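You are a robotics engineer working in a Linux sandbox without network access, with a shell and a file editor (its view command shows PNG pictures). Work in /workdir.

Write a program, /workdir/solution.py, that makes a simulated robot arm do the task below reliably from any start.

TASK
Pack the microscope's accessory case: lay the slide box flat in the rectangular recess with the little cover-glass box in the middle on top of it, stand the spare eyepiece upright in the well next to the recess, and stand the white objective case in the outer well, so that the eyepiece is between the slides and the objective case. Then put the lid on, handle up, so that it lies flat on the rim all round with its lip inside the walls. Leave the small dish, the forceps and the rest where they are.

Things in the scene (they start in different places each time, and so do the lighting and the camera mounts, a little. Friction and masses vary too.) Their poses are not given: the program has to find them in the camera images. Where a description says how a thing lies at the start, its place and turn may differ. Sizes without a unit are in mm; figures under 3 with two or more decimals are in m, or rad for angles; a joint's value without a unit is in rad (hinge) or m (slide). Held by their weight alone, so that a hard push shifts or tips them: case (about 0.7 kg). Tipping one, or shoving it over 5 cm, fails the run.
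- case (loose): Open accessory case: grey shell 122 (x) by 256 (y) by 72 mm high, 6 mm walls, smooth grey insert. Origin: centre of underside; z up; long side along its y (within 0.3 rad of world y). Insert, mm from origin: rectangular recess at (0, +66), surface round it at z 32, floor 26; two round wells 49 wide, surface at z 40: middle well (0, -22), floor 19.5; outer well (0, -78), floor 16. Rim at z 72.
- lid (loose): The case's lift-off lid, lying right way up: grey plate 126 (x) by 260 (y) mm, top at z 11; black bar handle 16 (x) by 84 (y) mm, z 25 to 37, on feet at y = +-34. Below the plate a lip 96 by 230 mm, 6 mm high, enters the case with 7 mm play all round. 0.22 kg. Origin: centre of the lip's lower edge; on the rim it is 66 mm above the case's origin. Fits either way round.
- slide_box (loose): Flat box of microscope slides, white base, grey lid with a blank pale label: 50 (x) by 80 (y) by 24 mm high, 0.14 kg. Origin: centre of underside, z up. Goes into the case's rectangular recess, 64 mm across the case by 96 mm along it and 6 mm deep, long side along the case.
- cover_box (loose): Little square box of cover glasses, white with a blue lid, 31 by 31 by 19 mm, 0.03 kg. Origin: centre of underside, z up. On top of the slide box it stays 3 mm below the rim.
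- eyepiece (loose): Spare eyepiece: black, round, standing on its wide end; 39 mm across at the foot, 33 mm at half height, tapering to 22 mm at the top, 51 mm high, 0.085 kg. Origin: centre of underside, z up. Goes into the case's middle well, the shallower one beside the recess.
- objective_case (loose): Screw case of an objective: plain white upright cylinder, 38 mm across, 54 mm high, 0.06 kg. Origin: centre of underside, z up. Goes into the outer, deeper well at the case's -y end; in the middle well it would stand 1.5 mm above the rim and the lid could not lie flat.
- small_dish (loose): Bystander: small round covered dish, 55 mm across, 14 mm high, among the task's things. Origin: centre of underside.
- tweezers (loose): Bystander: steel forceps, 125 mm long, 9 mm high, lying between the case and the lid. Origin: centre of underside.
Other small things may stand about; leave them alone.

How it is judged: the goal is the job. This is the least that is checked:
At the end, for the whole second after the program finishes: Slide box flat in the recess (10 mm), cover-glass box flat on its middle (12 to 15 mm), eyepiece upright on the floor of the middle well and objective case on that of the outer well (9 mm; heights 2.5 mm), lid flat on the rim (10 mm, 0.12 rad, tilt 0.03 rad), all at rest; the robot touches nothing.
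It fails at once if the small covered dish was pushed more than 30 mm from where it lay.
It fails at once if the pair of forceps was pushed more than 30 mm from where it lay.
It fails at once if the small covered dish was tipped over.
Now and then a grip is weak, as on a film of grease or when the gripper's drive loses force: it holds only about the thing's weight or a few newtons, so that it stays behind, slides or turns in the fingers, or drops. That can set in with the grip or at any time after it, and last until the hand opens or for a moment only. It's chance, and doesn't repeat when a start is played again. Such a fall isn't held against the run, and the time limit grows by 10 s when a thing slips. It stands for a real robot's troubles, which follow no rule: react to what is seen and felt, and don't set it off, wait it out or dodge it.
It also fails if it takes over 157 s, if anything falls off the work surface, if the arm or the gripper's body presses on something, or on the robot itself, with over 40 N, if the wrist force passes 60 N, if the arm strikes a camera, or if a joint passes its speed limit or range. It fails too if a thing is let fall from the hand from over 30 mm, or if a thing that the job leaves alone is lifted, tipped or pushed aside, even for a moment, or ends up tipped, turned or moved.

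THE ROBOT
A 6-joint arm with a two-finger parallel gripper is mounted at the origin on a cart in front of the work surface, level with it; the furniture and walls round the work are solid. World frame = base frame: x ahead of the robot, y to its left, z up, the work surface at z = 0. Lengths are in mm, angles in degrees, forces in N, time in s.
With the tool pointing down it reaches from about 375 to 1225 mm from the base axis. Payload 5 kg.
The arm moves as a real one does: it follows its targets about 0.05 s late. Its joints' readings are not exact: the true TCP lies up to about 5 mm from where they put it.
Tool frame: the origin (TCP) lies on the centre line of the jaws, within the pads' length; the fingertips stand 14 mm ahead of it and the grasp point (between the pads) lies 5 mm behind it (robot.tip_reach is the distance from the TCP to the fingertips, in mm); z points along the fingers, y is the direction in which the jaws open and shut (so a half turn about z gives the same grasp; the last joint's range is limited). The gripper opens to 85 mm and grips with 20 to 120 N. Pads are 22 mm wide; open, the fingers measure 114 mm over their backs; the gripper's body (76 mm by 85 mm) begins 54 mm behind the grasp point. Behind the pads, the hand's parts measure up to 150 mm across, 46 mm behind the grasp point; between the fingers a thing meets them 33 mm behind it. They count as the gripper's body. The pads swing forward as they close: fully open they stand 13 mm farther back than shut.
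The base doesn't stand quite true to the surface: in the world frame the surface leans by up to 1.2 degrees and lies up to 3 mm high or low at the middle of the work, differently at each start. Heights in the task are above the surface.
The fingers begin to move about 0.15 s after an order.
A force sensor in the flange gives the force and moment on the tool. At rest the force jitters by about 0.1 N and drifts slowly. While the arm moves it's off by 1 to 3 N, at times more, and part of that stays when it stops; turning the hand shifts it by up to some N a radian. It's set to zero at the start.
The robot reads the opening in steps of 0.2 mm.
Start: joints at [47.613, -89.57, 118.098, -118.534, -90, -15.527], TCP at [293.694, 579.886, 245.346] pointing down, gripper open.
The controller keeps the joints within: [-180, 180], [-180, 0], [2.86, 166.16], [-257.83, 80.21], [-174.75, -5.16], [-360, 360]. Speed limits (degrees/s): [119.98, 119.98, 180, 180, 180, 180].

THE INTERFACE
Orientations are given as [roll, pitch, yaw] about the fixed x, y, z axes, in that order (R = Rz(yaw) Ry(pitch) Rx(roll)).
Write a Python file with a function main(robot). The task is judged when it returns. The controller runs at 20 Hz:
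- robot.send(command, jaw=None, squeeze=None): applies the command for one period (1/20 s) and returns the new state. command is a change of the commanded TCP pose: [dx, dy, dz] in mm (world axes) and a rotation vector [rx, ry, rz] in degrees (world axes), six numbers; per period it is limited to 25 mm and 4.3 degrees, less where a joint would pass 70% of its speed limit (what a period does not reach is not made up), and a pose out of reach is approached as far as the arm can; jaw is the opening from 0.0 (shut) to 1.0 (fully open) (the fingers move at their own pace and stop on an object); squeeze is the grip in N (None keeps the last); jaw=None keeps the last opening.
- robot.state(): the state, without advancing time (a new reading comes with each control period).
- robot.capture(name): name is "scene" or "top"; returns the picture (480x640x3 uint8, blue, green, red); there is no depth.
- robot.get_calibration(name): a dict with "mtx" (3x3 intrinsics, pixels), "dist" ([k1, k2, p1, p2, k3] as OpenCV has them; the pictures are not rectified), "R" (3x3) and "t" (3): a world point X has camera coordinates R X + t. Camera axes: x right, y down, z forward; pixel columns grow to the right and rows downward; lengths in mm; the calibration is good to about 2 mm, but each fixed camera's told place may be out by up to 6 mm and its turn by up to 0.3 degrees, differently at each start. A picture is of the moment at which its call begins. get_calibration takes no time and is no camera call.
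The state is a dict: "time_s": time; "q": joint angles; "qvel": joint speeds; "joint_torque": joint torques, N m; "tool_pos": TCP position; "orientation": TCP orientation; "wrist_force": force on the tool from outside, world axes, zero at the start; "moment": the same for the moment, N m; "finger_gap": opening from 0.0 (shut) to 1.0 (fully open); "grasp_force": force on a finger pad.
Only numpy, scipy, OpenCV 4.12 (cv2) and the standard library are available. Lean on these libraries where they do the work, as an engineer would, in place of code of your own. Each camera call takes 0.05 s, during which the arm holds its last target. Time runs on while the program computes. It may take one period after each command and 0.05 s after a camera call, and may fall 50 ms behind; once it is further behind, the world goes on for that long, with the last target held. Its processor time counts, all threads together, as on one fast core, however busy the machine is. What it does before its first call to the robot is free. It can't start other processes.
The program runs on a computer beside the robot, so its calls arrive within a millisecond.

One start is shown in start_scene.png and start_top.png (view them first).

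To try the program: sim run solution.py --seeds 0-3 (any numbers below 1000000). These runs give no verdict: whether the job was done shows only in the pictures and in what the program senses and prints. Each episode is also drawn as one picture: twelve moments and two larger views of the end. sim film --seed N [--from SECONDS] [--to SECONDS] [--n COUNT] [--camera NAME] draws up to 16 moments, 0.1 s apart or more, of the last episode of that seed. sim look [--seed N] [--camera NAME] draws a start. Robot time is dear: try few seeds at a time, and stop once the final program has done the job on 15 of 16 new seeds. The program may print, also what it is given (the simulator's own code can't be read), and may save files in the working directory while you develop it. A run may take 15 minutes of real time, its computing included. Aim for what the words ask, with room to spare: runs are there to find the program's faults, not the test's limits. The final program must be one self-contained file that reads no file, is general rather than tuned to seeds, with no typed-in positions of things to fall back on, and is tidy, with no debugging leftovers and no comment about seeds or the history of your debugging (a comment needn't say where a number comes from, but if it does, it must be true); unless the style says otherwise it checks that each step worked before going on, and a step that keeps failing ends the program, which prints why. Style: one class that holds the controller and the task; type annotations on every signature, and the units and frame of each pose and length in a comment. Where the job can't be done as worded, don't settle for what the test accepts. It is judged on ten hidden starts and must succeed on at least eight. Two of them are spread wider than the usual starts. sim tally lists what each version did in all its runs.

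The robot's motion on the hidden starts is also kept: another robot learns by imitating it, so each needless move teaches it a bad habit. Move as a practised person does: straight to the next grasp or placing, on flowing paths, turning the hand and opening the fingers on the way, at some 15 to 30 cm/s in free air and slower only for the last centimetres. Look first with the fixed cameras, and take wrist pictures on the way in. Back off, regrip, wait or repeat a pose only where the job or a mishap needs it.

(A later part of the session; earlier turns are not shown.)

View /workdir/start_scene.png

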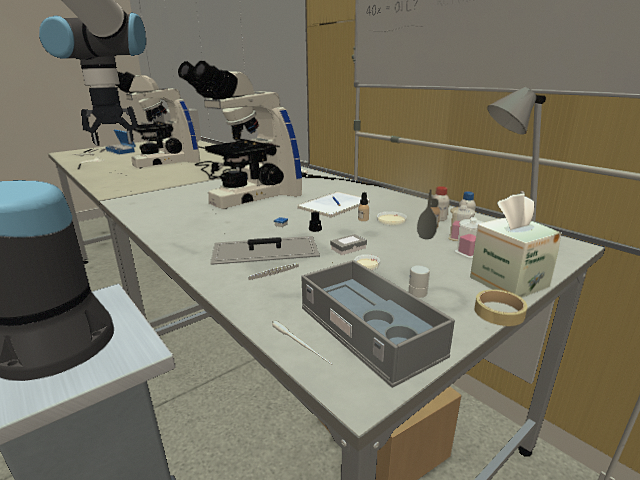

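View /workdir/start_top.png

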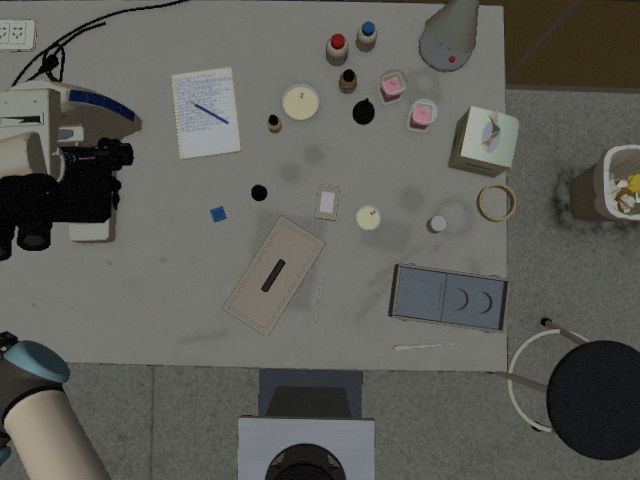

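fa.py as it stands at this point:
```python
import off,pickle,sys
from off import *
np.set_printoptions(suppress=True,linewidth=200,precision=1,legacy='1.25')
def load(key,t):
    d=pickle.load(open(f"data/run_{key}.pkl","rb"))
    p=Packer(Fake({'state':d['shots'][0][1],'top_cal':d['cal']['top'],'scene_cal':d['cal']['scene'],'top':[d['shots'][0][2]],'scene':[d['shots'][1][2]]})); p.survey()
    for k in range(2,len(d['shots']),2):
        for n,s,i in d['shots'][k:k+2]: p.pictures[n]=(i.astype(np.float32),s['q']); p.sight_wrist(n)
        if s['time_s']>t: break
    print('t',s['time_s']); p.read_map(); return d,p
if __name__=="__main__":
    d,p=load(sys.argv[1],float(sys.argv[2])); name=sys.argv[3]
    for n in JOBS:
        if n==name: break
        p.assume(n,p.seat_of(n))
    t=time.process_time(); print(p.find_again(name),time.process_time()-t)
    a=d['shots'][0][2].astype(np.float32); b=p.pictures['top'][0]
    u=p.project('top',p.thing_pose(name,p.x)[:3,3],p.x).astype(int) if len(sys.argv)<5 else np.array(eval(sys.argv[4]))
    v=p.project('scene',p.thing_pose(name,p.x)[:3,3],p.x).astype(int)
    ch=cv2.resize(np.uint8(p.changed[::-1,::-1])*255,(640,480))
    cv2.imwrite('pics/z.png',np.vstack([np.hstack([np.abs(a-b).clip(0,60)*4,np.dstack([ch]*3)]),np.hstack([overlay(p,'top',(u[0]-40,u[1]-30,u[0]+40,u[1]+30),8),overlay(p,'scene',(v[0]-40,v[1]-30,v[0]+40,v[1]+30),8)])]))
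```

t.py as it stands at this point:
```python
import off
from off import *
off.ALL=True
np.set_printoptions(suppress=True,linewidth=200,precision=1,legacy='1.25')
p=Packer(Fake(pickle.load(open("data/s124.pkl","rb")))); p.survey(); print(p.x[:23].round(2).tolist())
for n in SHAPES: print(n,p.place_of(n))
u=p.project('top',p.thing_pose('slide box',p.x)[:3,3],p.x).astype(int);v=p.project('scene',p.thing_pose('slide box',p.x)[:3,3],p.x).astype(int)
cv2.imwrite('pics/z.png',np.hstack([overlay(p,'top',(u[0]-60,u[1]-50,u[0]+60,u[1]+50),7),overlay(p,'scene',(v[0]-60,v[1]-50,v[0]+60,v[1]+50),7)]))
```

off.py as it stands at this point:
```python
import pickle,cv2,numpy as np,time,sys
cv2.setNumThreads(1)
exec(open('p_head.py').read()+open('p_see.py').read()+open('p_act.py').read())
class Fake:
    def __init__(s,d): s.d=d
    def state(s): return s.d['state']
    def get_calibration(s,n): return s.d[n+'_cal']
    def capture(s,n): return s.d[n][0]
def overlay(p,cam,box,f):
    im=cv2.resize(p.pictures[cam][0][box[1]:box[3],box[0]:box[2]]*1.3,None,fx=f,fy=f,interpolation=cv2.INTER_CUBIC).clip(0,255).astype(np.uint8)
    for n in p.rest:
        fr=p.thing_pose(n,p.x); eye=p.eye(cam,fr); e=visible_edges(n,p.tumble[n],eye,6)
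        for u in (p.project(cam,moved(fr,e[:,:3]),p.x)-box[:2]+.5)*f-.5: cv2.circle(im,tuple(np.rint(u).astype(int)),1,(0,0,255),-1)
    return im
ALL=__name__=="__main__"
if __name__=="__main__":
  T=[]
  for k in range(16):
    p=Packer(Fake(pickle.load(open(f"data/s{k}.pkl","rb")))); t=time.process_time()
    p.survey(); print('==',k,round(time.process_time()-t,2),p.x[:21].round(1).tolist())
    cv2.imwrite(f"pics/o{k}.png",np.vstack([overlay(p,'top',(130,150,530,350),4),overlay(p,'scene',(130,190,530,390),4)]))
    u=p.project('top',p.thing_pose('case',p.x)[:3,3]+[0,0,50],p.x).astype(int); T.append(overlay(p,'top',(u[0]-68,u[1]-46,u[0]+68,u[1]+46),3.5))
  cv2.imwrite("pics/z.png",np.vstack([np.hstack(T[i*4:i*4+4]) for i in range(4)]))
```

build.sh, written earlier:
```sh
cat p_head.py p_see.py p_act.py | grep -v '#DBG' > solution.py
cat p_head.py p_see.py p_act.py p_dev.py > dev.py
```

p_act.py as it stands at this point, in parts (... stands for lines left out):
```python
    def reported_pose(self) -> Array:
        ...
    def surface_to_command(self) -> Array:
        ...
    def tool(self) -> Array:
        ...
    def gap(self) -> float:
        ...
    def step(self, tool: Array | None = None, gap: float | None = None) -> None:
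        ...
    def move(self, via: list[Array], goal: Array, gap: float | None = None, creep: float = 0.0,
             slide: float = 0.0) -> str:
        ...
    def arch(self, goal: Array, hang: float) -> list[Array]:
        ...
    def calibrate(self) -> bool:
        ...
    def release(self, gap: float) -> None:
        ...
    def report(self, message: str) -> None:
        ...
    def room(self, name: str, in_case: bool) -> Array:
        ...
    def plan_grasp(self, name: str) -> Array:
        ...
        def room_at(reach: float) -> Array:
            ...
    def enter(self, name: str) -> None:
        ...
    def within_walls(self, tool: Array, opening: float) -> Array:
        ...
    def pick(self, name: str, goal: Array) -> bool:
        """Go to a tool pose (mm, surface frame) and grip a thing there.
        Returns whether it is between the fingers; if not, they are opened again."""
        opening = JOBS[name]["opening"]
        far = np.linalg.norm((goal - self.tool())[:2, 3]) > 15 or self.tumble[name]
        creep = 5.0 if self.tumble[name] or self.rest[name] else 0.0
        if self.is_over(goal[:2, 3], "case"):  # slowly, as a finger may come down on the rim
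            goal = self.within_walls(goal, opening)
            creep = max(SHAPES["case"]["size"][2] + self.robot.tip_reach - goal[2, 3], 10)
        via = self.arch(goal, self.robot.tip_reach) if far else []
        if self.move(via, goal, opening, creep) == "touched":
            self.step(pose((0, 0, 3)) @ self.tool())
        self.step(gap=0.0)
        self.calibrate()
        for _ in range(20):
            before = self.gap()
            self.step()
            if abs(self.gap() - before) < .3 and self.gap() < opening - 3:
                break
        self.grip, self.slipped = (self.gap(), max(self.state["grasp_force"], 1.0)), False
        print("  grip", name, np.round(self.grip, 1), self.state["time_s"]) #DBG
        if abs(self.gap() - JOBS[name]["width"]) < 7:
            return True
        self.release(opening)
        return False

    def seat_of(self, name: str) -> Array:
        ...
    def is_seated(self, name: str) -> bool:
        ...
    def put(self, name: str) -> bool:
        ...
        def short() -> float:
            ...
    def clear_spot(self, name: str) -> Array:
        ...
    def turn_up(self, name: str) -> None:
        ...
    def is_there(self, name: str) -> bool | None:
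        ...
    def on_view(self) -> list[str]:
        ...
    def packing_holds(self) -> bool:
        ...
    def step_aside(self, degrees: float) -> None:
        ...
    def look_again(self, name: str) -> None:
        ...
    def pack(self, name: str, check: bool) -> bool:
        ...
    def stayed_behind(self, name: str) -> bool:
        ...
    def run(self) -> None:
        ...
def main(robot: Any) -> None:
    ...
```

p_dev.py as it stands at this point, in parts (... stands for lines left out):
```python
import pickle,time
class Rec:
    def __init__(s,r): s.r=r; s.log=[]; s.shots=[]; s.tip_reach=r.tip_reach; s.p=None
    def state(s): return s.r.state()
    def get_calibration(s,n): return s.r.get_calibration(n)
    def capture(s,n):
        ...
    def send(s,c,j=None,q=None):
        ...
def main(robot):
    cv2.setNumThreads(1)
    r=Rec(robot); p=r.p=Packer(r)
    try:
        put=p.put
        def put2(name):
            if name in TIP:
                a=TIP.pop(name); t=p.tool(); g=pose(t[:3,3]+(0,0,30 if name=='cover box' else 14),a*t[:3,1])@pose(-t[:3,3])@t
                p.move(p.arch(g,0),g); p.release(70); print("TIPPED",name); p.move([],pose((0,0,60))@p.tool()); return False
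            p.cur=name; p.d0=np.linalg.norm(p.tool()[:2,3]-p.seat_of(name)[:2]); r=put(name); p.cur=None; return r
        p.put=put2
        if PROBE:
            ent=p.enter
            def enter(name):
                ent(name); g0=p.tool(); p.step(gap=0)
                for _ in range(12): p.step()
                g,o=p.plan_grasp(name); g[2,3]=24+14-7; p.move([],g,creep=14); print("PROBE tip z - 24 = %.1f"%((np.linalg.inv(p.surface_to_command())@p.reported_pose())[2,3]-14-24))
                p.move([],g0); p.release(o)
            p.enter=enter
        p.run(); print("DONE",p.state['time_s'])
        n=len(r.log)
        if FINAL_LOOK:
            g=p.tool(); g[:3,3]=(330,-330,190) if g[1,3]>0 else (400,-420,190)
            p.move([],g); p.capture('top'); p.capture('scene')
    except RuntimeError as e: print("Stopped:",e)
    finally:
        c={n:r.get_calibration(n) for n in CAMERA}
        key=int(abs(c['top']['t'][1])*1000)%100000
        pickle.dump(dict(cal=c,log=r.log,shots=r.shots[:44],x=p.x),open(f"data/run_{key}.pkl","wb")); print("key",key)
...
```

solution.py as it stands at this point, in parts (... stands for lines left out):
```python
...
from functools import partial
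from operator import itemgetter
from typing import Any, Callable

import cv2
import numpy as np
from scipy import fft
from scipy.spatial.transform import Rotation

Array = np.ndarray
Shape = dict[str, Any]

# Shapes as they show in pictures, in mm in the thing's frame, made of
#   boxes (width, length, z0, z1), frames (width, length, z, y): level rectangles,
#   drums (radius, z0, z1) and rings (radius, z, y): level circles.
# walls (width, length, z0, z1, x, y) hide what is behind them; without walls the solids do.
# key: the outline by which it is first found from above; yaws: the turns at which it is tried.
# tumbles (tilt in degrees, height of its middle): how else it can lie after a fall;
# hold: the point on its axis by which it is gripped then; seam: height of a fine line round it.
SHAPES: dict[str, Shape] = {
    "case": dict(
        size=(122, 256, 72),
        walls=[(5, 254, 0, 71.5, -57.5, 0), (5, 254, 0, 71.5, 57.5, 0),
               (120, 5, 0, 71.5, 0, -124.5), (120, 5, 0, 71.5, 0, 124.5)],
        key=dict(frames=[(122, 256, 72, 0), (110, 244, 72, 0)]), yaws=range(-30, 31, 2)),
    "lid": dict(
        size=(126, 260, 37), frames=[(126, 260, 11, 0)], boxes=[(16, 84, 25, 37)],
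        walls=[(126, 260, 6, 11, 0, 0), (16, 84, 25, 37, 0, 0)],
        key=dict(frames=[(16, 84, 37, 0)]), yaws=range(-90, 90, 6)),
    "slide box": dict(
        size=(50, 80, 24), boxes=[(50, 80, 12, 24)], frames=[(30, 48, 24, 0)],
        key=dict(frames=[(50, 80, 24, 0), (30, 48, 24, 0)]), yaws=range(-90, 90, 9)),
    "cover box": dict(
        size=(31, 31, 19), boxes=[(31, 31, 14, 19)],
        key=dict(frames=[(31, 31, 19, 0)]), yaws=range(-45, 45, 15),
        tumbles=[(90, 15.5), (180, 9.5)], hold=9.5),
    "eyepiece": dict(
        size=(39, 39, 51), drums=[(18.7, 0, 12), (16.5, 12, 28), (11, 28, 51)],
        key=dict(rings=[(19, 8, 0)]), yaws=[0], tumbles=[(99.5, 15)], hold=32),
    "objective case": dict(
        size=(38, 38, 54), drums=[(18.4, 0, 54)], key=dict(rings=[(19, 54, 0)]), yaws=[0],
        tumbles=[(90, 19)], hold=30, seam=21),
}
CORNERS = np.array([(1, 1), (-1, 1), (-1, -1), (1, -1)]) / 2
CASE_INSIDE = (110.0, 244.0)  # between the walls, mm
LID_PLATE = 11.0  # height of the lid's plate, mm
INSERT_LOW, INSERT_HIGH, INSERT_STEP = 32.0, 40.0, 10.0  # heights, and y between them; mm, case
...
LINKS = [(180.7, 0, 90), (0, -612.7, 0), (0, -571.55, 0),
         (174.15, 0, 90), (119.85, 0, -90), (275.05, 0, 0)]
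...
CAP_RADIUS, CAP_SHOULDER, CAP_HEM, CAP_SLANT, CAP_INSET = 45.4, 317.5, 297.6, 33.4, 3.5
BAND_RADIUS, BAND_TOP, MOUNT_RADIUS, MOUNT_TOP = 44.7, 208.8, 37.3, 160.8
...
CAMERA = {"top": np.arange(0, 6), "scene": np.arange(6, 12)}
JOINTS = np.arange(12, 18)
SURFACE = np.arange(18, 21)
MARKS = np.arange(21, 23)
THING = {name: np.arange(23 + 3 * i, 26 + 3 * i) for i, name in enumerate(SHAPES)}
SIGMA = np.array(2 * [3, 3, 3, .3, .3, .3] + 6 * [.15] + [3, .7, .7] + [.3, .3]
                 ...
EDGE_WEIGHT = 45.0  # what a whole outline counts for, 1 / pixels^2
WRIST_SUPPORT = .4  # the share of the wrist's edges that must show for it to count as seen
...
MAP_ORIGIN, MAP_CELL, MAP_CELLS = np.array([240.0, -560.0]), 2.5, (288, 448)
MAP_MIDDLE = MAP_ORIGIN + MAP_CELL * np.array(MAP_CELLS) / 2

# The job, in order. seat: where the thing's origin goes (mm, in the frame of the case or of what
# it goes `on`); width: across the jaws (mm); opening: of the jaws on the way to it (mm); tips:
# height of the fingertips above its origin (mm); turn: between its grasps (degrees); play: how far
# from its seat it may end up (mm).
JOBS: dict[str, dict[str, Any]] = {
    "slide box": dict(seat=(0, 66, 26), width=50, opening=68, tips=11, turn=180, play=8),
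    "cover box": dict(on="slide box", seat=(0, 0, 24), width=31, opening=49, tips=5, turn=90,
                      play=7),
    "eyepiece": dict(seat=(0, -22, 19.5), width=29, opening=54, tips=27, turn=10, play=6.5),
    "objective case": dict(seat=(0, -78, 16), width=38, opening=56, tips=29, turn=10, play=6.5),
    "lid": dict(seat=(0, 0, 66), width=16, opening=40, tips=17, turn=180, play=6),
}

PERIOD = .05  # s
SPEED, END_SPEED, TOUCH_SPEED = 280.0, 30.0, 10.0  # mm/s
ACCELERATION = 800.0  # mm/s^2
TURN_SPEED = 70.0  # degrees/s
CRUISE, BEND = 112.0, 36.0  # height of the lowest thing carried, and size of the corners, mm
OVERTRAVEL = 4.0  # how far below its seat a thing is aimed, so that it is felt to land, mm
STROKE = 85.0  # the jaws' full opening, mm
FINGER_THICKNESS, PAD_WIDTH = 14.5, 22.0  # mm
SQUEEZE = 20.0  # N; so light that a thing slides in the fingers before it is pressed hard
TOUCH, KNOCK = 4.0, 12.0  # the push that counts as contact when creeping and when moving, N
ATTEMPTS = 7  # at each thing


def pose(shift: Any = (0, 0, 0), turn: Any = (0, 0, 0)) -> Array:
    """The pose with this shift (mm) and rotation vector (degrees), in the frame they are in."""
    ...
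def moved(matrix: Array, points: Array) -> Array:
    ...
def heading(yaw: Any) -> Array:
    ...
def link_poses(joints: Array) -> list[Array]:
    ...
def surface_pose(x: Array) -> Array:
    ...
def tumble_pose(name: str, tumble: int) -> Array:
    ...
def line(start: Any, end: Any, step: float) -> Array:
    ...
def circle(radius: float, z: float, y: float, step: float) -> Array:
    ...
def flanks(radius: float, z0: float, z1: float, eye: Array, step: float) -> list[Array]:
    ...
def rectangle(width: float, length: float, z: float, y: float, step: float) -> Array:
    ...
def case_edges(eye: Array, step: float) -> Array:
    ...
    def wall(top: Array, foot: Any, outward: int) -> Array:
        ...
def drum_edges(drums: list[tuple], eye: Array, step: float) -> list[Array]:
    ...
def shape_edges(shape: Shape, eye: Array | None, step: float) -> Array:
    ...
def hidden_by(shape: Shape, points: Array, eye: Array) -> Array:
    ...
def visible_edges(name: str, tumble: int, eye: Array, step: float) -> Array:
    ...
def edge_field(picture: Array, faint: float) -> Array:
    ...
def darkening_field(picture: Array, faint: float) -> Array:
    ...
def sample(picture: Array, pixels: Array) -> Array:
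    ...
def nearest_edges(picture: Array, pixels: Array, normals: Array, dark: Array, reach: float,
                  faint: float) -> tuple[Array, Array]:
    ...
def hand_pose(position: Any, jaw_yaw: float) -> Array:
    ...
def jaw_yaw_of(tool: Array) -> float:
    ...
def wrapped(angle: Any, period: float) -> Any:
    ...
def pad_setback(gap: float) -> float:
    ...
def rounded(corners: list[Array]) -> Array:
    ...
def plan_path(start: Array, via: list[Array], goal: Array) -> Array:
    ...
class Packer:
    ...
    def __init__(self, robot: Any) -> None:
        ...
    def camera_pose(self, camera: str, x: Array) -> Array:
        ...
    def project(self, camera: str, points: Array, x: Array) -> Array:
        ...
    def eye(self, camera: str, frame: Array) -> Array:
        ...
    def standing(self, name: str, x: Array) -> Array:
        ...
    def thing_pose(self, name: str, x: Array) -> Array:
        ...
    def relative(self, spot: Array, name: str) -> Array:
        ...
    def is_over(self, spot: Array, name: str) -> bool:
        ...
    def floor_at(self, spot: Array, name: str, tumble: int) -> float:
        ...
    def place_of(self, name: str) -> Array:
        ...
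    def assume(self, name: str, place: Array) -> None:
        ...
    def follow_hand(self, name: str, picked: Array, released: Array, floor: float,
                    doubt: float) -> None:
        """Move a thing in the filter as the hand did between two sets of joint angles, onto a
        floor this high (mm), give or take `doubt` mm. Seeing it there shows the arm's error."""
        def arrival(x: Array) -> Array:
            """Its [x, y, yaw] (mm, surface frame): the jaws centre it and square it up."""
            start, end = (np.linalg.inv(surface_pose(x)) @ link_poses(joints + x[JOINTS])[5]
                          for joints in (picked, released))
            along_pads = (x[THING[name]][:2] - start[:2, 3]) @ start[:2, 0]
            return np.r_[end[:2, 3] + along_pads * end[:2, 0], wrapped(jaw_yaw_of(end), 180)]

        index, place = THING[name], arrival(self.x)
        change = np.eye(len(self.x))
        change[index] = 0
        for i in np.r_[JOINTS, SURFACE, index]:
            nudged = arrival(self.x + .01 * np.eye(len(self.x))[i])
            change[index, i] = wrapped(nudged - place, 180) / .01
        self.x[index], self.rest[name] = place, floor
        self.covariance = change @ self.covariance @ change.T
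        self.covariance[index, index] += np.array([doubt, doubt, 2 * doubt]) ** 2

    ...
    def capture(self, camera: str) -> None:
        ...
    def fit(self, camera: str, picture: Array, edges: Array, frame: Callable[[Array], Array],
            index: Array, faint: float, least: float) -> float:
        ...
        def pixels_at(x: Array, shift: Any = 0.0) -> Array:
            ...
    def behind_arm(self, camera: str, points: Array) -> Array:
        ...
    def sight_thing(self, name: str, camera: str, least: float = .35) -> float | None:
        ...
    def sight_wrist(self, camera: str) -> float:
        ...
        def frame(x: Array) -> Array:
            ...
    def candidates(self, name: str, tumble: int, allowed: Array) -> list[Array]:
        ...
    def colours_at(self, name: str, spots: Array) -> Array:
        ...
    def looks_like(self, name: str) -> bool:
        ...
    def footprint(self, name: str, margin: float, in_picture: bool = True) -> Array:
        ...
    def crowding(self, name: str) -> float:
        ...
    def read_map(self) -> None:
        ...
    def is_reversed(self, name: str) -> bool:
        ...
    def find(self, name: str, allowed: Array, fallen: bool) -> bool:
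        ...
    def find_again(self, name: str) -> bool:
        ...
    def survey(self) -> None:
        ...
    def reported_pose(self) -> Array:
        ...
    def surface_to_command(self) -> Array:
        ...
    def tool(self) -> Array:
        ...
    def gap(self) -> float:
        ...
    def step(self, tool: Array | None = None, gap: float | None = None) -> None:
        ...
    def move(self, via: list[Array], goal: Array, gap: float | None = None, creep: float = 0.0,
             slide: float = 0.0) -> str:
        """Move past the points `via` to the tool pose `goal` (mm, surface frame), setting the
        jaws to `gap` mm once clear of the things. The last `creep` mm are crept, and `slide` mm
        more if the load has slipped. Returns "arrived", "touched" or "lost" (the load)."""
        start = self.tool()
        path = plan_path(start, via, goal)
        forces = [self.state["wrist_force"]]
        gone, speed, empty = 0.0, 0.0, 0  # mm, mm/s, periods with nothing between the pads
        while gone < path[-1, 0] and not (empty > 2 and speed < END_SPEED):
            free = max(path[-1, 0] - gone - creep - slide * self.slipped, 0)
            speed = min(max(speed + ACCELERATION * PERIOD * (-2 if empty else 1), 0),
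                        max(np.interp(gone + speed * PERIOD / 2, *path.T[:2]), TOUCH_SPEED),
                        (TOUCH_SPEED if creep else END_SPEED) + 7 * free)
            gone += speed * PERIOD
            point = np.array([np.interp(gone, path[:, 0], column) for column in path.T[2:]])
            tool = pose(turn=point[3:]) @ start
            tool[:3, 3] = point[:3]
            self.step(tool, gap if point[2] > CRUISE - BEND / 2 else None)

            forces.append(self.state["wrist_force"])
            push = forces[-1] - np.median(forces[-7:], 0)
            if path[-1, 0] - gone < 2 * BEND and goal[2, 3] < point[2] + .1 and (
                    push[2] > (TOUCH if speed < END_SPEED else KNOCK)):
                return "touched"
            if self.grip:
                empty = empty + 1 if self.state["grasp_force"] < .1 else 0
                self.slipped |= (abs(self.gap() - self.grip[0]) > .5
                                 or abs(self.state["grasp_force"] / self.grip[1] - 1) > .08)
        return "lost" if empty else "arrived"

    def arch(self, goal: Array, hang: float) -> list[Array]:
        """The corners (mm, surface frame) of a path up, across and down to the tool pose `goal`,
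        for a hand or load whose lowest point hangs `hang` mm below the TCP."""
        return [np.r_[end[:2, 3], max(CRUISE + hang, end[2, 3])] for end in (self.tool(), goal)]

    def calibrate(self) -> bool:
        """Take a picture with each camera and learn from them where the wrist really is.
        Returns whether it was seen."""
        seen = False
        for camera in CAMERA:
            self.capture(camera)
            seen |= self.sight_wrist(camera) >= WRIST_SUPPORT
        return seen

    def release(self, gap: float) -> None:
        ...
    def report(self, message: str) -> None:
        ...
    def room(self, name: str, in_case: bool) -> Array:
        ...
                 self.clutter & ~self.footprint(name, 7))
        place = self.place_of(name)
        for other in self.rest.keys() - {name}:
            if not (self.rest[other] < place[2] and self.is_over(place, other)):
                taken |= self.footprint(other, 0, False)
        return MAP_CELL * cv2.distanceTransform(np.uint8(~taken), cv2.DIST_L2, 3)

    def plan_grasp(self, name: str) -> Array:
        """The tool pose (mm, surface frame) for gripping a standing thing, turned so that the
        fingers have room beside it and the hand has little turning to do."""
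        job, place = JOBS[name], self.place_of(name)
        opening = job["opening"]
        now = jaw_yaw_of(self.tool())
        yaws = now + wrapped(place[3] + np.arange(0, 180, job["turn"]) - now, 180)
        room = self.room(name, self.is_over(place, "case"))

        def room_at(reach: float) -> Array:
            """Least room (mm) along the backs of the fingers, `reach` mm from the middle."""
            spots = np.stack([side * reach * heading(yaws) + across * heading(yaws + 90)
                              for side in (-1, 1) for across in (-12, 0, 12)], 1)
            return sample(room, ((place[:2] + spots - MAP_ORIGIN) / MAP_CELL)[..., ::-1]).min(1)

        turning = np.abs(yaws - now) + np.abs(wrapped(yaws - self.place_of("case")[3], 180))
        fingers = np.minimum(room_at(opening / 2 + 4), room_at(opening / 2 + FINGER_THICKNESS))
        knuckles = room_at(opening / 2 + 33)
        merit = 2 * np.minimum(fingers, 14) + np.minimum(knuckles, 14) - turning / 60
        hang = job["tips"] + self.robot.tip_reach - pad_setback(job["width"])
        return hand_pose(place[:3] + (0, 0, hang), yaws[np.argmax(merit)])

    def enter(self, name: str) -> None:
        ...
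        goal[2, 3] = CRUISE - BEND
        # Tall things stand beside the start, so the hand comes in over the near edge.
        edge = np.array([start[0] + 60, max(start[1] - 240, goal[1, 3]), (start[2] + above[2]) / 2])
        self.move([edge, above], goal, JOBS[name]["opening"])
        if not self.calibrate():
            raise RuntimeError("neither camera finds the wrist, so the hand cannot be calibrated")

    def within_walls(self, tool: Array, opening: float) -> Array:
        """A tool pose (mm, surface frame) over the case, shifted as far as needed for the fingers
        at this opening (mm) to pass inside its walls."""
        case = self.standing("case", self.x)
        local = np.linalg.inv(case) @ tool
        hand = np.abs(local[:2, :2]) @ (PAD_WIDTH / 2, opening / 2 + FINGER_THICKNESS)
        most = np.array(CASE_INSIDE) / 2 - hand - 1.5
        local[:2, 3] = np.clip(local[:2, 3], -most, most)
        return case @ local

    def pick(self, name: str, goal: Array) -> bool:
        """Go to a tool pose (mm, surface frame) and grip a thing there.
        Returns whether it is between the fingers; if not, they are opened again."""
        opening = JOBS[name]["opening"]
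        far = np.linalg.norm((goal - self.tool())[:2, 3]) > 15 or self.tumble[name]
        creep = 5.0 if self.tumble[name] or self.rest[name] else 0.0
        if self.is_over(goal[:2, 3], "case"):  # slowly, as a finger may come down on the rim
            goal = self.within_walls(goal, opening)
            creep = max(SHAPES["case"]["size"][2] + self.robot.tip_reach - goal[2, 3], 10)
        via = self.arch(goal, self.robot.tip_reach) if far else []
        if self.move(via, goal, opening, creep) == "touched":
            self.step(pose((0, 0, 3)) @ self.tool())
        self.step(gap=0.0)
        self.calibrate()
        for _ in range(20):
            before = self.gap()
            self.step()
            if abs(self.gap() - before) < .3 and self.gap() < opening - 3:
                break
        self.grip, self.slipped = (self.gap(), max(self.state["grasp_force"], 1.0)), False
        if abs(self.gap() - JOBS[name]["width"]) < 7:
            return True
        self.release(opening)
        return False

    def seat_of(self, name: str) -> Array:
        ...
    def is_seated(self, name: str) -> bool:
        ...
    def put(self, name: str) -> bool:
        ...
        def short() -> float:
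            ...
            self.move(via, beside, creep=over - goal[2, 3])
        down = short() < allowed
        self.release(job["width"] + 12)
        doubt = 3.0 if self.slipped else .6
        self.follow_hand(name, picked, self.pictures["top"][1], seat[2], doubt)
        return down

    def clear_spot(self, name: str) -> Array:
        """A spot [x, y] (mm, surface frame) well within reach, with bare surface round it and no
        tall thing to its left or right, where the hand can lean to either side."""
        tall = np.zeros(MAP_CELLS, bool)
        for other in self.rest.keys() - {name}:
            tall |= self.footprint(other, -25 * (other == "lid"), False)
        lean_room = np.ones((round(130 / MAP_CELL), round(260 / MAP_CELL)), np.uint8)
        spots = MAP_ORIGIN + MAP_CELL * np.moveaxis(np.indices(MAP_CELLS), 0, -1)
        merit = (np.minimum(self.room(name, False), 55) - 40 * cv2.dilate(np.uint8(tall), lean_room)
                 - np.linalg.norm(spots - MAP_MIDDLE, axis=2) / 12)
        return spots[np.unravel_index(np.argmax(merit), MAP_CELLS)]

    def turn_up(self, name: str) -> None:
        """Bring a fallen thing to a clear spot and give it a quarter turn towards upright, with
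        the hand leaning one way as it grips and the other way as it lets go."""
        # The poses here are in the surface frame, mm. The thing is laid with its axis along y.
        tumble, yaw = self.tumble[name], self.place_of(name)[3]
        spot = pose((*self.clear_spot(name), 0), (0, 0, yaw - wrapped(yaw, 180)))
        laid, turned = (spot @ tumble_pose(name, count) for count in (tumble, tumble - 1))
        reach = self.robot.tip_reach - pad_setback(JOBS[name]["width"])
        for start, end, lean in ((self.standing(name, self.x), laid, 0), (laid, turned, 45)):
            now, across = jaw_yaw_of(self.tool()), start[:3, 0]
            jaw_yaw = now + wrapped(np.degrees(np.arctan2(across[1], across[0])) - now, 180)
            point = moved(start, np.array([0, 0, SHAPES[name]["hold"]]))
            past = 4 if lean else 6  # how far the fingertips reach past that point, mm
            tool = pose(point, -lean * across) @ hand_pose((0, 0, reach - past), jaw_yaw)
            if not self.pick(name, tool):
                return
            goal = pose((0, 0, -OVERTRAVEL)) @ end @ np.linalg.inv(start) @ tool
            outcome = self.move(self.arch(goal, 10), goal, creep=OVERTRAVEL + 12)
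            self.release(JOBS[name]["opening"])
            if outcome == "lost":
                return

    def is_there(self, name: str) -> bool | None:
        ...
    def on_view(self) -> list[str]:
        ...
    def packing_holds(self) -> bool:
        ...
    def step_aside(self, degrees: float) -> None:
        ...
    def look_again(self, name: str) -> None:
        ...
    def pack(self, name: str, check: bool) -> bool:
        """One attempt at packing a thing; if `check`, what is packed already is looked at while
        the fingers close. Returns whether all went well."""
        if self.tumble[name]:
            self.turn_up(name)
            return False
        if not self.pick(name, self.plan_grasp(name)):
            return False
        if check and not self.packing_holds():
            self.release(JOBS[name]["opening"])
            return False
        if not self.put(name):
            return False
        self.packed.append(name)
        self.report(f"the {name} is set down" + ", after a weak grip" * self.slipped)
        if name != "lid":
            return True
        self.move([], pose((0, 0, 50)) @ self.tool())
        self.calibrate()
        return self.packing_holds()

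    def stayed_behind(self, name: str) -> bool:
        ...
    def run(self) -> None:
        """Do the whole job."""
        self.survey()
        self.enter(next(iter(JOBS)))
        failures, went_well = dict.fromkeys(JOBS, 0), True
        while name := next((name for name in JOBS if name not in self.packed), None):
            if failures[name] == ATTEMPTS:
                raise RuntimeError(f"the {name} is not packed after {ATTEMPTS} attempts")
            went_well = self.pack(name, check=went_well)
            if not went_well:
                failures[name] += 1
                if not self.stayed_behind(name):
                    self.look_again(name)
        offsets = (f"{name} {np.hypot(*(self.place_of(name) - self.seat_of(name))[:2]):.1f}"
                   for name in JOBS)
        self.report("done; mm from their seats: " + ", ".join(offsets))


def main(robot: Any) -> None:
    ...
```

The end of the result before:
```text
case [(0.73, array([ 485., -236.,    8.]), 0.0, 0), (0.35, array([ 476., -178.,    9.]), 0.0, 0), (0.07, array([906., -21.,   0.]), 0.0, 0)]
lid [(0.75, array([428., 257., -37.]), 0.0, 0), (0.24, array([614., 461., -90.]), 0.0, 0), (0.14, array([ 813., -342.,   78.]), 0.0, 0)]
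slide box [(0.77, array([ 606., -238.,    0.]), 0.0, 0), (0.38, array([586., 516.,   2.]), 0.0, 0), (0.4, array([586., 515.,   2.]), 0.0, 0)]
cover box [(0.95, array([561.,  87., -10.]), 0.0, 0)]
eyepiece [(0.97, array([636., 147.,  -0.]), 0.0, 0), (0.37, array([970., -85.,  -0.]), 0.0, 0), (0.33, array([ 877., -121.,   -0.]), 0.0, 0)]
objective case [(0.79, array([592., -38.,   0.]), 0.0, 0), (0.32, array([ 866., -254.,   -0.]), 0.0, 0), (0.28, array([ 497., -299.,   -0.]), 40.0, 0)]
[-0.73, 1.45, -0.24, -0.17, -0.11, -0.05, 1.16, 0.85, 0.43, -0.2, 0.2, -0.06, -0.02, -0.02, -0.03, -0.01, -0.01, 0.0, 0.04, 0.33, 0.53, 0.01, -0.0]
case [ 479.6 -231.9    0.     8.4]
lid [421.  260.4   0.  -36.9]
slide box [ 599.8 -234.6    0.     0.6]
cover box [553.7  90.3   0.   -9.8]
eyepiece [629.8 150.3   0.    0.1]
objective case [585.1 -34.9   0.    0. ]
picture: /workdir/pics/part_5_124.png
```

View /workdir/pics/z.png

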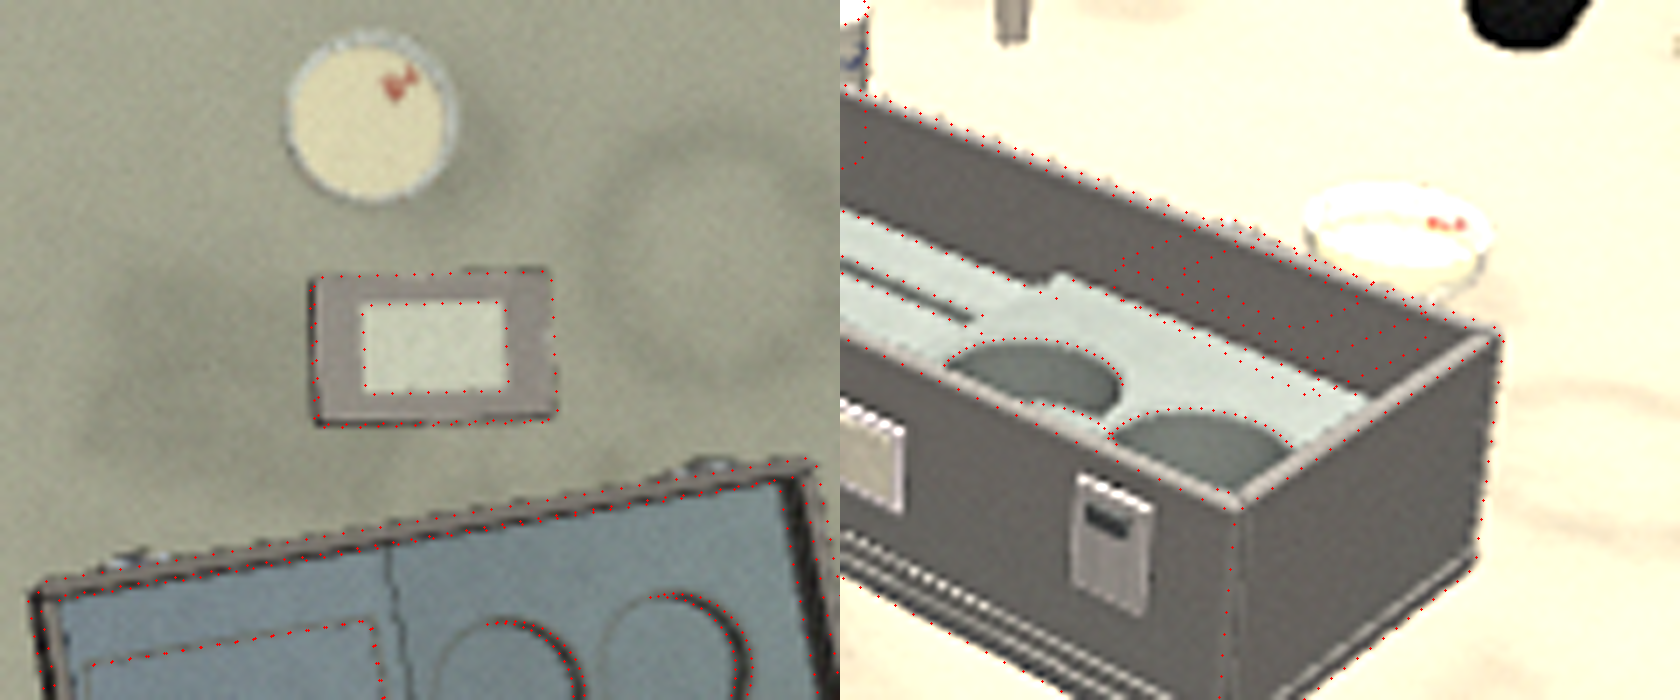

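```bash
cd /workdir; cat > t.py <<'E'
from fa import *
ims=[]
for key,k in ((68092,3),(86458,2),(86458,4),(68092,6)):
    d=pickle.load(open(f"data/run_{key}.pkl","rb")); d,p=load(key,0); p.x=d['x']
    n,s,i=d['shots'][2*k+1]
    T=link_poses(s['q']+p.x[JOINTS])[5]; g=s['finger_gap']*85; z=14-pad_setback(g)
    v=p.project('scene',T[:3,3],p.x).astype(int); box=np.array((v[0]-38,v[1]-60,v[0]+38,v[1]+15))
    im=cv2.resize(np.uint8(255*(i[box[1]:box[3],box[0]:box[2]]/255)**.6),None,fx=8,fy=8,interpolation=cv2.INTER_CUBIC)
    for sg in (-1,1):
      for x in (-1,1):
        pts=np.array([(x*w,sg*(g/2+o),z-h) for o,h,w in ((0,0,11),(14.5,0,11),(14.5,36,11),(25,44,14),(32.5,48,14),(32.5,56,14))])
        cv2.polylines(im,[np.rint((p.project('scene',moved(T,pts),p.x)-box[:2]+.5)*8-.5).astype(np.int32)],False,(0,255,0))
    ims.append(im)
cv2.imwrite('pics/z.png',np.vstack([np.hstack(ims[:2]),np.hstack(ims[2:])]))
for k in [*range(16),124]:
    p=Packer(Fake(pickle.load(open(f"data/s{k}.pkl","rb")))); p.survey(); o=[]
    for n in list(JOBS)[:4]:
        m=p.footprint(n,0,False)
        f=lambda t:(2.5*cv2.distanceTransform(np.uint8(~t),cv2.DIST_L2,5))[m].min()
        o.append("%4.0f %4.0f"%(f(p.footprint('case',0,False)),min(f(p.footprint(a,0,False)) for a in JOBS if a!=n)))
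    print(k,' | '.join(o))
E
OMP_NUM_THREADS=1 python3 t.py
```

View /workdir/pics/z.png

```text
t 3.7
t 3.4417
t 3.4417
t 3.7
0   75   61 |  280   55 |  188   61 |  151  105
1  131   30 |   54   72 |  296   38 |  164   30
2   34   67 |  120   67 |  216   39 |  293   95
3  205   49 |  426   67 |  173   49 |   38  176
4   40   43 |   93   43 |  138   42 |  214   37
5  222   68 |  154  140 |   92  140 |  271   32
6  269   41 |  222   41 |  124  124 |  399   59
7   67   64 |   37   83 |  378   44 |  128   64
8  218   76 |   75  178 |   58   55 |   87   55
9  259   51 |  104   40 |   34   46 |  122   40
10  134  159 |  250   46 |  302   38 |  198   42
11   43   66 |  264   45 |  211  109 |  175   52
12  181   72 |   64  110 |  386  123 |   74  110
13  109  128 |   68   71 |  118  125 |   69   71
14  103   30 |   96   32 |   43   30 |  143   56
15  424   36 |  378   36 |  213   67 |  109   67
124   25  140 |  176   54 |  248   54 |   68   90
```

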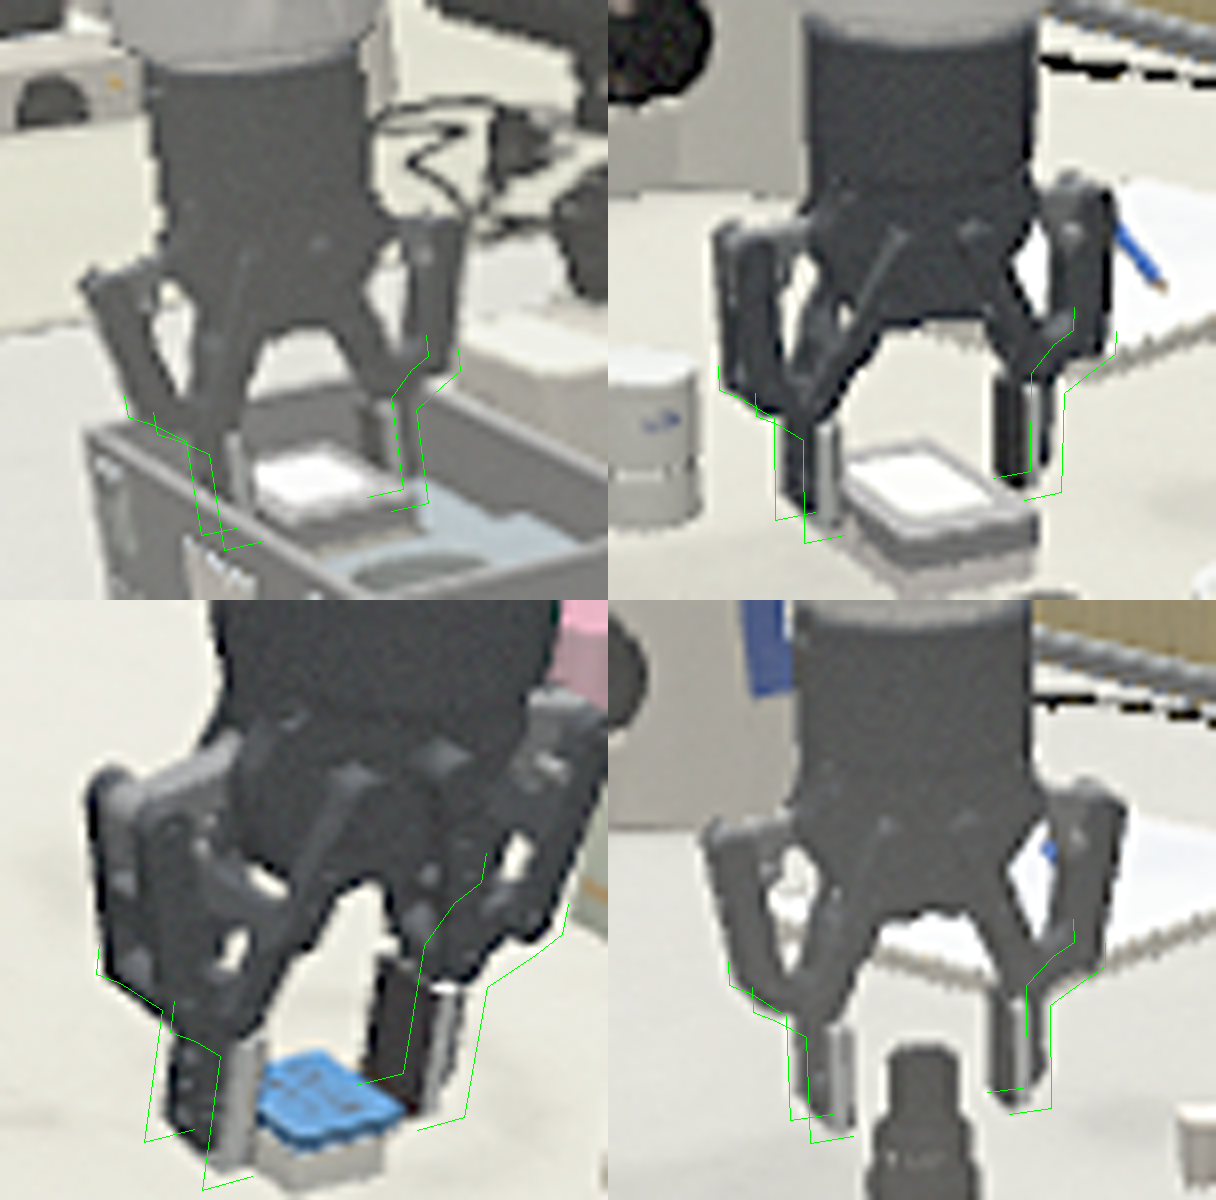

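```bash
cd /workdir; cp p_act.py p_act.bak; python3 - <<'E'
def rep(s,a,b):
    assert s.count(a)==1,(s.count(a),a); return s.replace(a,b)
s=open('p_head.py').read()
s=rep(s,'Shape = dict[str, Any]\n','Shape = dict[str, Any]\nGrip = dict[str, Any]\n')
s=rep(s,'JOBS: dict[str, dict[str, Any]] = {','JOBS: dict[str, Grip] = {')
s=rep(s,'''tips=17, turn=180, play=6),
}
''','''tips=17, turn=180, play=6),
}
# Other grips for a box that stands close to something: higher, with the jaws less open and `shift`
# mm from its middle, or `endwise`. cost: how much merit the grip must gain over the usual one.
TIGHT_GRIPS: dict[str, list[Grip]] = {
    "slide box": [*(dict(opening=59, tips=16, shift=shift, cost=2 + abs(shift) / 10)
                    for shift in (0, 10, -10, 20, -20)),
                  dict(opening=85, tips=13, width=80, endwise=True, cost=12)],
    "cover box": [dict(opening=40, tips=9, shift=shift, cost=2 + abs(shift) / 5)
                  for shift in (0, 5, -5)],
}
''')
s=rep(s,'''FINGER_THICKNESS, PAD_WIDTH = 14.5, 22.0  # mm
''','''FINGER_THICKNESS, PAD_WIDTH, KNUCKLE_WIDTH = 14.5, 22.0, 28.0  # mm
KNUCKLE = [(14.5, 36), (24, 43), (32.5, 48)]  # its underside, mm out from the pad, up from the tip
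''')
open('p_head.py','w').write(s)

s=open('p_see.py').read()
s=rep(s,'''        def arrival(x: Array) -> Array:''','''        grip_yaw = jaw_yaw_of(link_poses(picked)[5])
        square = 90 * round((self.place_of(name)[3] - grip_yaw) / 90)

        def arrival(x: Array) -> Array:''')
s=rep(s,'''            return np.r_[end[:2, 3] + along_pads * end[:2, 0], wrapped(jaw_yaw_of(end), 180)]''',
'''            yaw = wrapped(jaw_yaw_of(end) + square, 180)
            return np.r_[end[:2, 3] + along_pads * end[:2, 0], yaw]''')
open('p_see.py','w').write(s)

s=open('p_act.py').read()
s=rep(s,'gap if point[2] > CRUISE - BEND / 2 else None','gap if point[2] > CRUISE - BEND / 2 or not via else None')
s=rep(s,'''    def calibrate(self)''','''    def feel_down(self, goal: Array, shifts: Array, allowed: float) -> bool:
        """While an edge stops the hand more than `allowed` mm above the tool pose `goal`, creep
        down again with the next of the level `shifts` (mm, surface frame).
        Returns whether the hand got down."""
        for shift in shifts:
            if self.tool()[2, 3] < goal[2, 3] + allowed:
                break
            self.report("stopped by an edge; feeling for the way down")
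            beside, over = pose((*shift, 0)) @ goal, self.tool()[2, 3] + 4
            via = [np.r_[end[:2, 3], over] for end in (self.tool(), beside)]
            self.move(via, beside, creep=over - goal[2, 3])
        return bool(self.tool()[2, 3] < goal[2, 3] + allowed)

    def calibrate(self)''')
a=s.index('    def plan_grasp('); b=s.index('    def within_walls')
s=s[:a]+'''    def clearance(self, points: Array, others: set[str]) -> Array:
        """How far (mm) points of the surface frame are beside or above the nearest of `others`."""
        least = np.full(points.shape[:-1], np.inf)
        for other in others:
            half = np.divide(SHAPES[other]["size"], 2)
            local = moved(np.linalg.inv(self.standing(other, self.x)), points) - half * (0, 0, 1)
            if "drums" in SHAPES[other]:
                local[..., 0] = np.hypot(local[..., 0], local[..., 1])
            least = np.minimum(least, (np.abs(local) - half).max(-1))
        return least

    def plan_grasp(self, name: str) -> tuple[Array, Grip]:
        """The tool pose (mm, surface frame) and the grip for taking a standing thing, chosen so
        that knuckles and fingers have room beside it and the hand has little turning to do."""
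        place, now = self.place_of(name), jaw_yaw_of(self.tool())
        in_case = self.is_over(place, "case")
        others = self.rest.keys() - ({name, "case"} if in_case else {name})
        room, options = self.room(name, in_case), []
        for grip in (JOBS[name] | changes for changes in [{}, *TIGHT_GRIPS.get(name, [])]):
            yaws = place[3] + 90 * ("endwise" in grip) + np.arange(0, 180, grip["turn"])
            yaws = now + wrapped(yaws - now, 180)
            middle = place[:3] + (*grip.get("shift", 0) * heading(place[3] + 90), grip["tips"])
            # Points of the hand, by turn, part (finger, then knuckle) and side: mm, surface frame.
            outline = [[(across, side * (grip["opening"] / 2 + out), -up) for side in (-1, 1)
                        for across in np.linspace(-.5, .5, 5) * (KNUCKLE_WIDTH if up else PAD_WIDTH)]
                       for out, up in [(4, 0), (FINGER_THICKNESS, 0), *KNUCKLE]]
            hand = np.array([moved(hand_pose(middle, yaw), np.array(outline)) for yaw in yaws])
            cells = (hand[..., :2].reshape(len(yaws), -1, 2) - MAP_ORIGIN) / MAP_CELL
            bare = sample(room, cells[..., ::-1]).reshape(hand.shape[:-1]).min(2)
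            fingers, knuckles = bare[:, :2].min(1), self.clearance(hand[:, 2:], others).min((1, 2))
            turning = np.abs(yaws - now) + np.abs(wrapped(yaws - self.place_of("case")[3], 180))
            ease = 2 * np.minimum(fingers, 14) + np.minimum(bare[:, -1], 14) - turning / 60
            merit = 5 * np.minimum(knuckles, 7) + np.minimum(fingers, 7) + ease / 40
            print("   plan", name, {k: grip.get(k) for k in ("opening", "shift")}, knuckles[np.argmax(merit)].round(1), fingers[np.argmax(merit)].round(1)) if globals().get("ALL") else 0 #DBG
            tcp = middle + (0, 0, self.robot.tip_reach - pad_setback(grip["width"]))
            tool = hand_pose(tcp, yaws[np.argmax(merit)])
            options.append((merit.max() - grip.get("cost", 0), tool, grip))
        return max(options, key=itemgetter(0))[1:]

    def enter(self, name: str) -> None:
        """Bring the hand from its start to above the first thing, and calibrate it there."""
        goal, grip = self.plan_grasp(name)
        start = self.tool()[:3, 3]  # this and the corners below: mm, surface frame
        above = np.r_[goal[:2, 3], CRUISE + BEND / 2]
        goal[2, 3] = CRUISE - BEND
        # Tall things stand beside the start, so the hand comes in over the near edge.
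        edge = np.array([start[0] + 60, max(start[1] - 240, goal[1, 3]), (start[2] + above[2]) / 2])
        self.move([edge, above], goal, grip["opening"])
        if not self.calibrate():
            raise RuntimeError("neither camera finds the wrist, so the hand cannot be calibrated")

'''+s[b:]
a=s.index('    def pick('); b=s.index('        self.step(gap=0.0)')
s=s[:a]+'''    def pick(self, name: str, goal: Array, grip: Grip) -> bool:
        """Go to a tool pose (mm, surface frame) and grip a thing there.
        Returns whether it is between the fingers; if not, they are opened again."""
        opening, tight, tool = grip["opening"], "cost" in grip, self.tool()
        far = (np.linalg.norm((goal - tool)[:2, 3]) > 15 or self.tumble[name]
               or abs(wrapped(jaw_yaw_of(goal) - jaw_yaw_of(tool), 360)) > 15)
        creep = 5.0 if self.tumble[name] or self.rest[name] else 0.0
        if self.is_over(goal[:2, 3], "case"):  # slowly, as a finger may come down on the rim
            goal, tight = self.within_walls(goal, opening), False
            creep = max(SHAPES["case"]["size"][2] + self.robot.tip_reach - goal[2, 3], 10)
        elif tight:  # slowly, as a finger may come down on the box
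            creep = SHAPES[name]["size"][2] - grip["tips"] + 1
        via = self.arch(goal, self.robot.tip_reach) if far else []
        if self.move(via, goal, opening, creep) == "touched":
            if not (tight and self.feel_down(goal, np.outer([3, -3], goal[:2, 1]), 1)):
                self.step(pose((0, 0, 3)) @ self.tool())
'''+s[b:]
s=rep(s,'''        if abs(self.gap() - JOBS[name]["width"]) < 7:
            return True''','''        if abs(self.gap() - grip["width"]) < 7 and self.gap() < opening - 3:
            return True''')
s=rep(s,'np.round(self.grip, 1), self.state["time_s"]) #DBG','np.round(self.grip, 1), self.state["time_s"], opening, grip.get("shift")) #DBG')
a=s.index('    def put('); b=s.index('    def clear_spot')
s=s[:a]+'''    def put(self, name: str, place: Array, grip: Grip) -> bool:
        """Carry the thing in the hand to a place (mm, surface frame; its yaw is that of the jaws)
        and let go of it there. Returns whether it went all the way down."""
        start, picked = self.tool(), self.pictures["top"][1]
        self.clutter &= ~self.footprint(name, 7)
        # Where the thing's origin is, mm in the tool frame.
        along_pads, _, hang = moved(np.linalg.inv(start), self.place_of(name)[:3])
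        slide = SHAPES[name]["size"][2] - grip["tips"]  # how far it can slip and still be held
        now = jaw_yaw_of(start)
        goal = hand_pose(place[:3], now + wrapped(place[3] - now, 180))
        goal = goal @ pose((-along_pads, 0, OVERTRAVEL - hang))
        outcome = self.move(self.arch(goal, hang), goal, creep=OVERTRAVEL + 2, slide=slide)
        if outcome == "lost":
            print(name, "LOST", self.state["time_s"], self.tool()[:3, 3].round()) #DBG
            self.report(f"the {name} has slipped out of the fingers")
            self.release(grip["opening"])
            self.follow_hand(name, picked, picked, self.rest[name], 3.0)
            return False

        # Stopped short with a firm grip, the thing stands on an edge: feel for the way in. But
        # what was taken from within the case may be held aslant, and rights itself when let go.
        sides = [] if self.is_over(start[:2, 3], "case") else [0, 180, 90, 270]
        down = self.feel_down(goal, 4 * heading(place[3] + np.array(sides)),
                              OVERTRAVEL + 3 + slide * self.slipped)
        print(name, outcome, "gap %.1f short %.1f" % (self.gap(), self.tool()[2, 3] - hang - place[2]), "SLIPPED" * int(self.slipped), self.state["time_s"]) #DBG
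        self.release(min(grip["width"] + 12, STROKE))
        doubt = 3.0 if self.slipped else .6
        self.follow_hand(name, picked, self.pictures["top"][1], place[2], doubt)
        return down

'''+s[b:]
s=rep(s,'np.minimum(self.room(name, False), 55)','np.minimum(self.room(name, False), 65)')
s=rep(s,'if not self.pick(name, tool):','if not self.pick(name, tool, JOBS[name]):')
s=rep(s,'''        if not self.pick(name, self.plan_grasp(name)):
            return False
        if check and not self.packing_holds():
            self.release(JOBS[name]["opening"])
            return False
        if not self.put(name):
''','''        tool, grip = self.plan_grasp(name)
        if not self.pick(name, tool, grip):
            return False
        if "endwise" in grip:  # held like this it does not go into the case
            self.report(f"the {name} is hemmed in; taking it to a clear spot")
            return self.put(name, np.r_[self.clear_spot(name), 0, jaw_yaw_of(tool)], grip)
        if check and not self.packing_holds():
            self.release(grip["opening"])
            return False
        if not self.put(name, self.seat_of(name), grip):
''')
s=rep(s,'''        failures, went_well = dict''','''        attempts, went_well = dict''')
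s=rep(s,'''            if failures[name] == ATTEMPTS:''','''            if attempts[name] == ATTEMPTS:''')
s=rep(s,'''            went_well = self.pack(name, check=went_well)
            if not went_well:
                failures[name] += 1
                if not self.stayed_behind(name):
                    self.look_again(name)
''','''            attempts[name] += 1
            went_well = self.pack(name, check=went_well)
            if not went_well and not self.stayed_behind(name):
                self.look_again(name)
''')
open('p_act.py','w').write(s)
s=open('p_dev.py').read()
s=s.replace('def put2(name):','def put2(name,*args):').replace('r=put(name);','r=put(name,*args);')
open('p_dev.py','w').write(s)
E
sh build.sh; awk 'length>100' solution.py
cat > t.py <<'E'
import off
from off import *
Fake.tip_reach=14.
for k in [*range(16),124]:
    off.ALL=False
    p=Packer(Fake(pickle.load(open(f"data/s{k}.pkl","rb")))); p.survey(); o=[]; off.ALL=k==124
    for n in JOBS:
        t=time.process_time(); T,g=p.plan_grasp(n); o.append("%s %s %s %.0f (%.0fms)"%(n[:3],g['opening'],g.get('shift',''),jaw_yaw_of(T),1e3*(time.process_time()-t)))
        if n=='slide box': cs=p.clear_spot(n); o.append("%s %.0f"%(cs,p.room(n,False)[tuple(((cs-MAP_ORIGIN)/MAP_CELL).astype(int))]))
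        p.clutter&=~p.footprint(n,7); p.assume(n,p.seat_of(n))
    print(k,' | '.join(o))
E
OMP_NUM_THREADS=1 python3 t.py
```

```text
                        for across in np.linspace(-.5, .5, 5) * (KNUCKLE_WIDTH if up else PAD_WIDTH)]
0 sli 68  -52 (5ms) | [532.5  77.5] 65 | cov 49  -20 (4ms) | eye 54  -20 (4ms) | obj 56  -20 (3ms) | lid 40  -20 (3ms)
1 sli 68  41 (5ms) | [562.5  47.5] 65 | cov 49  3 (4ms) | eye 54  40 (3ms) | obj 56  30 (3ms) | lid 40  -31 (3ms)
2 sli 68  -79 (5ms) | [755.  -77.5] 76 | cov 49  -57 (4ms) | eye 54  10 (3ms) | obj 56  -20 (3ms) | lid 40  -65 (3ms)
3 sli 68  44 (5ms) | [600.  30.] 65 | cov 49  -16 (4ms) | eye 54  -20 (3ms) | obj 56  -70 (3ms) | lid 40  -16 (3ms)
4 sli 59 0 -10 (5ms) | [600.  55.] 98 | cov 49  -21 (4ms) | eye 54  20 (3ms) | obj 56  -21 (3ms) | lid 40  -13 (3ms)
5 sli 68  -43 (5ms) | [682.5 -30. ] 65 | cov 49  -34 (4ms) | eye 54  21 (3ms) | obj 56  -20 (3ms) | lid 40  -96 (3ms)
6 sli 68  -25 (5ms) | [532.5 -17.5] 71 | cov 49  -12 (4ms) | eye 54  -20 (3ms) | obj 56  -20 (4ms) | lid 40  13 (3ms)
7 sli 68  -20 (5ms) | [660.  127.5] 65 | cov 49  -28 (4ms) | eye 54  -20 (3ms) | obj 56  -20 (3ms) | lid 40  -62 (3ms)
8 sli 68  -35 (5ms) | [ 580.  -107.5] 79 | cov 49  -17 (4ms) | eye 54  -30 (4ms) | obj 56  -0 (4ms) | lid 40  29 (3ms)
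9 sli 68  61 (5ms) | [602.5 130. ] 65 | cov 49  -44 (4ms) | eye 54  -70 (3ms) | obj 56  -0 (3ms) | lid 40  13 (3ms)
10 sli 68  -61 (5ms) | [600.   82.5] 124 | cov 49  -13 (4ms) | eye 54  -20 (3ms) | obj 56  -20 (3ms) | lid 40  -39 (3ms)
11 sli 68  1 (5ms) | [600.  102.5] 83 | cov 49  22 (4ms) | eye 54  30 (3ms) | obj 56  -20 (3ms) | lid 40  -82 (3ms)
12 sli 68  -35 (5ms) | [630.  10.] 65 | cov 49  -95 (4ms) | eye 54  -20 (3ms) | obj 56  -20 (3ms) | lid 40  16 (3ms)
13 sli 68  -88 (5ms) | [615. 100.] 89 | cov 49  -58 (4ms) | eye 54  -20 (3ms) | obj 56  -30 (3ms) | lid 40  -34 (3ms)
14 sli 68  -99 (5ms) | [722.5 -40. ] 67 | cov 49  -95 (4ms) | eye 54  -40 (3ms) | obj 56  -0 (3ms) | lid 40  -73 (3ms)
15 sli 68  -97 (5ms) | [612.5 -42.5] 65 | cov 49  -57 (4ms) | eye 54  -20 (3ms) | obj 56  -20 (3ms) | lid 40  -4 (3ms)
   plan slide box {'opening': 68, 'shift': None} -10.3 0.0
   plan slide box {'opening': 59, 'shift': 0} -5.8 3.0
   plan slide box {'opening': 59, 'shift': 10} -4.4 3.1
   plan slide box {'opening': 59, 'shift': -10} -7.2 0.9
   plan slide box {'opening': 59, 'shift': 20} -3.1 5.4
   plan slide box {'opening': 59, 'shift': -20} -8.0 0.0
   plan slide box {'opening': 85, 'shift': None} 33.5 26.5
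   plan cover box {'opening': 49, 'shift': None} 33.4 22.0
   plan cover box {'opening': 40, 'shift': 0} 34.8 19.4
   plan cover box {'opening': 40, 'shift': 5} 33.2 16.6
   plan cover box {'opening': 40, 'shift': -5} 36.8 21.5
   plan eyepiece {'opening': 54, 'shift': None} 125.9 14.7
   plan objective case {'opening': 56, 'shift': None} 25.6 20.5
   plan lid {'opening': 40, 'shift': None} 320.4 102.0
124 sli 85  -89 (5ms) | [672.5 -70. ] 65 | cov 49  -100 (4ms) | eye 54  20 (3ms) | obj 56  20 (3ms) | lid 40  -37 (3ms)
```

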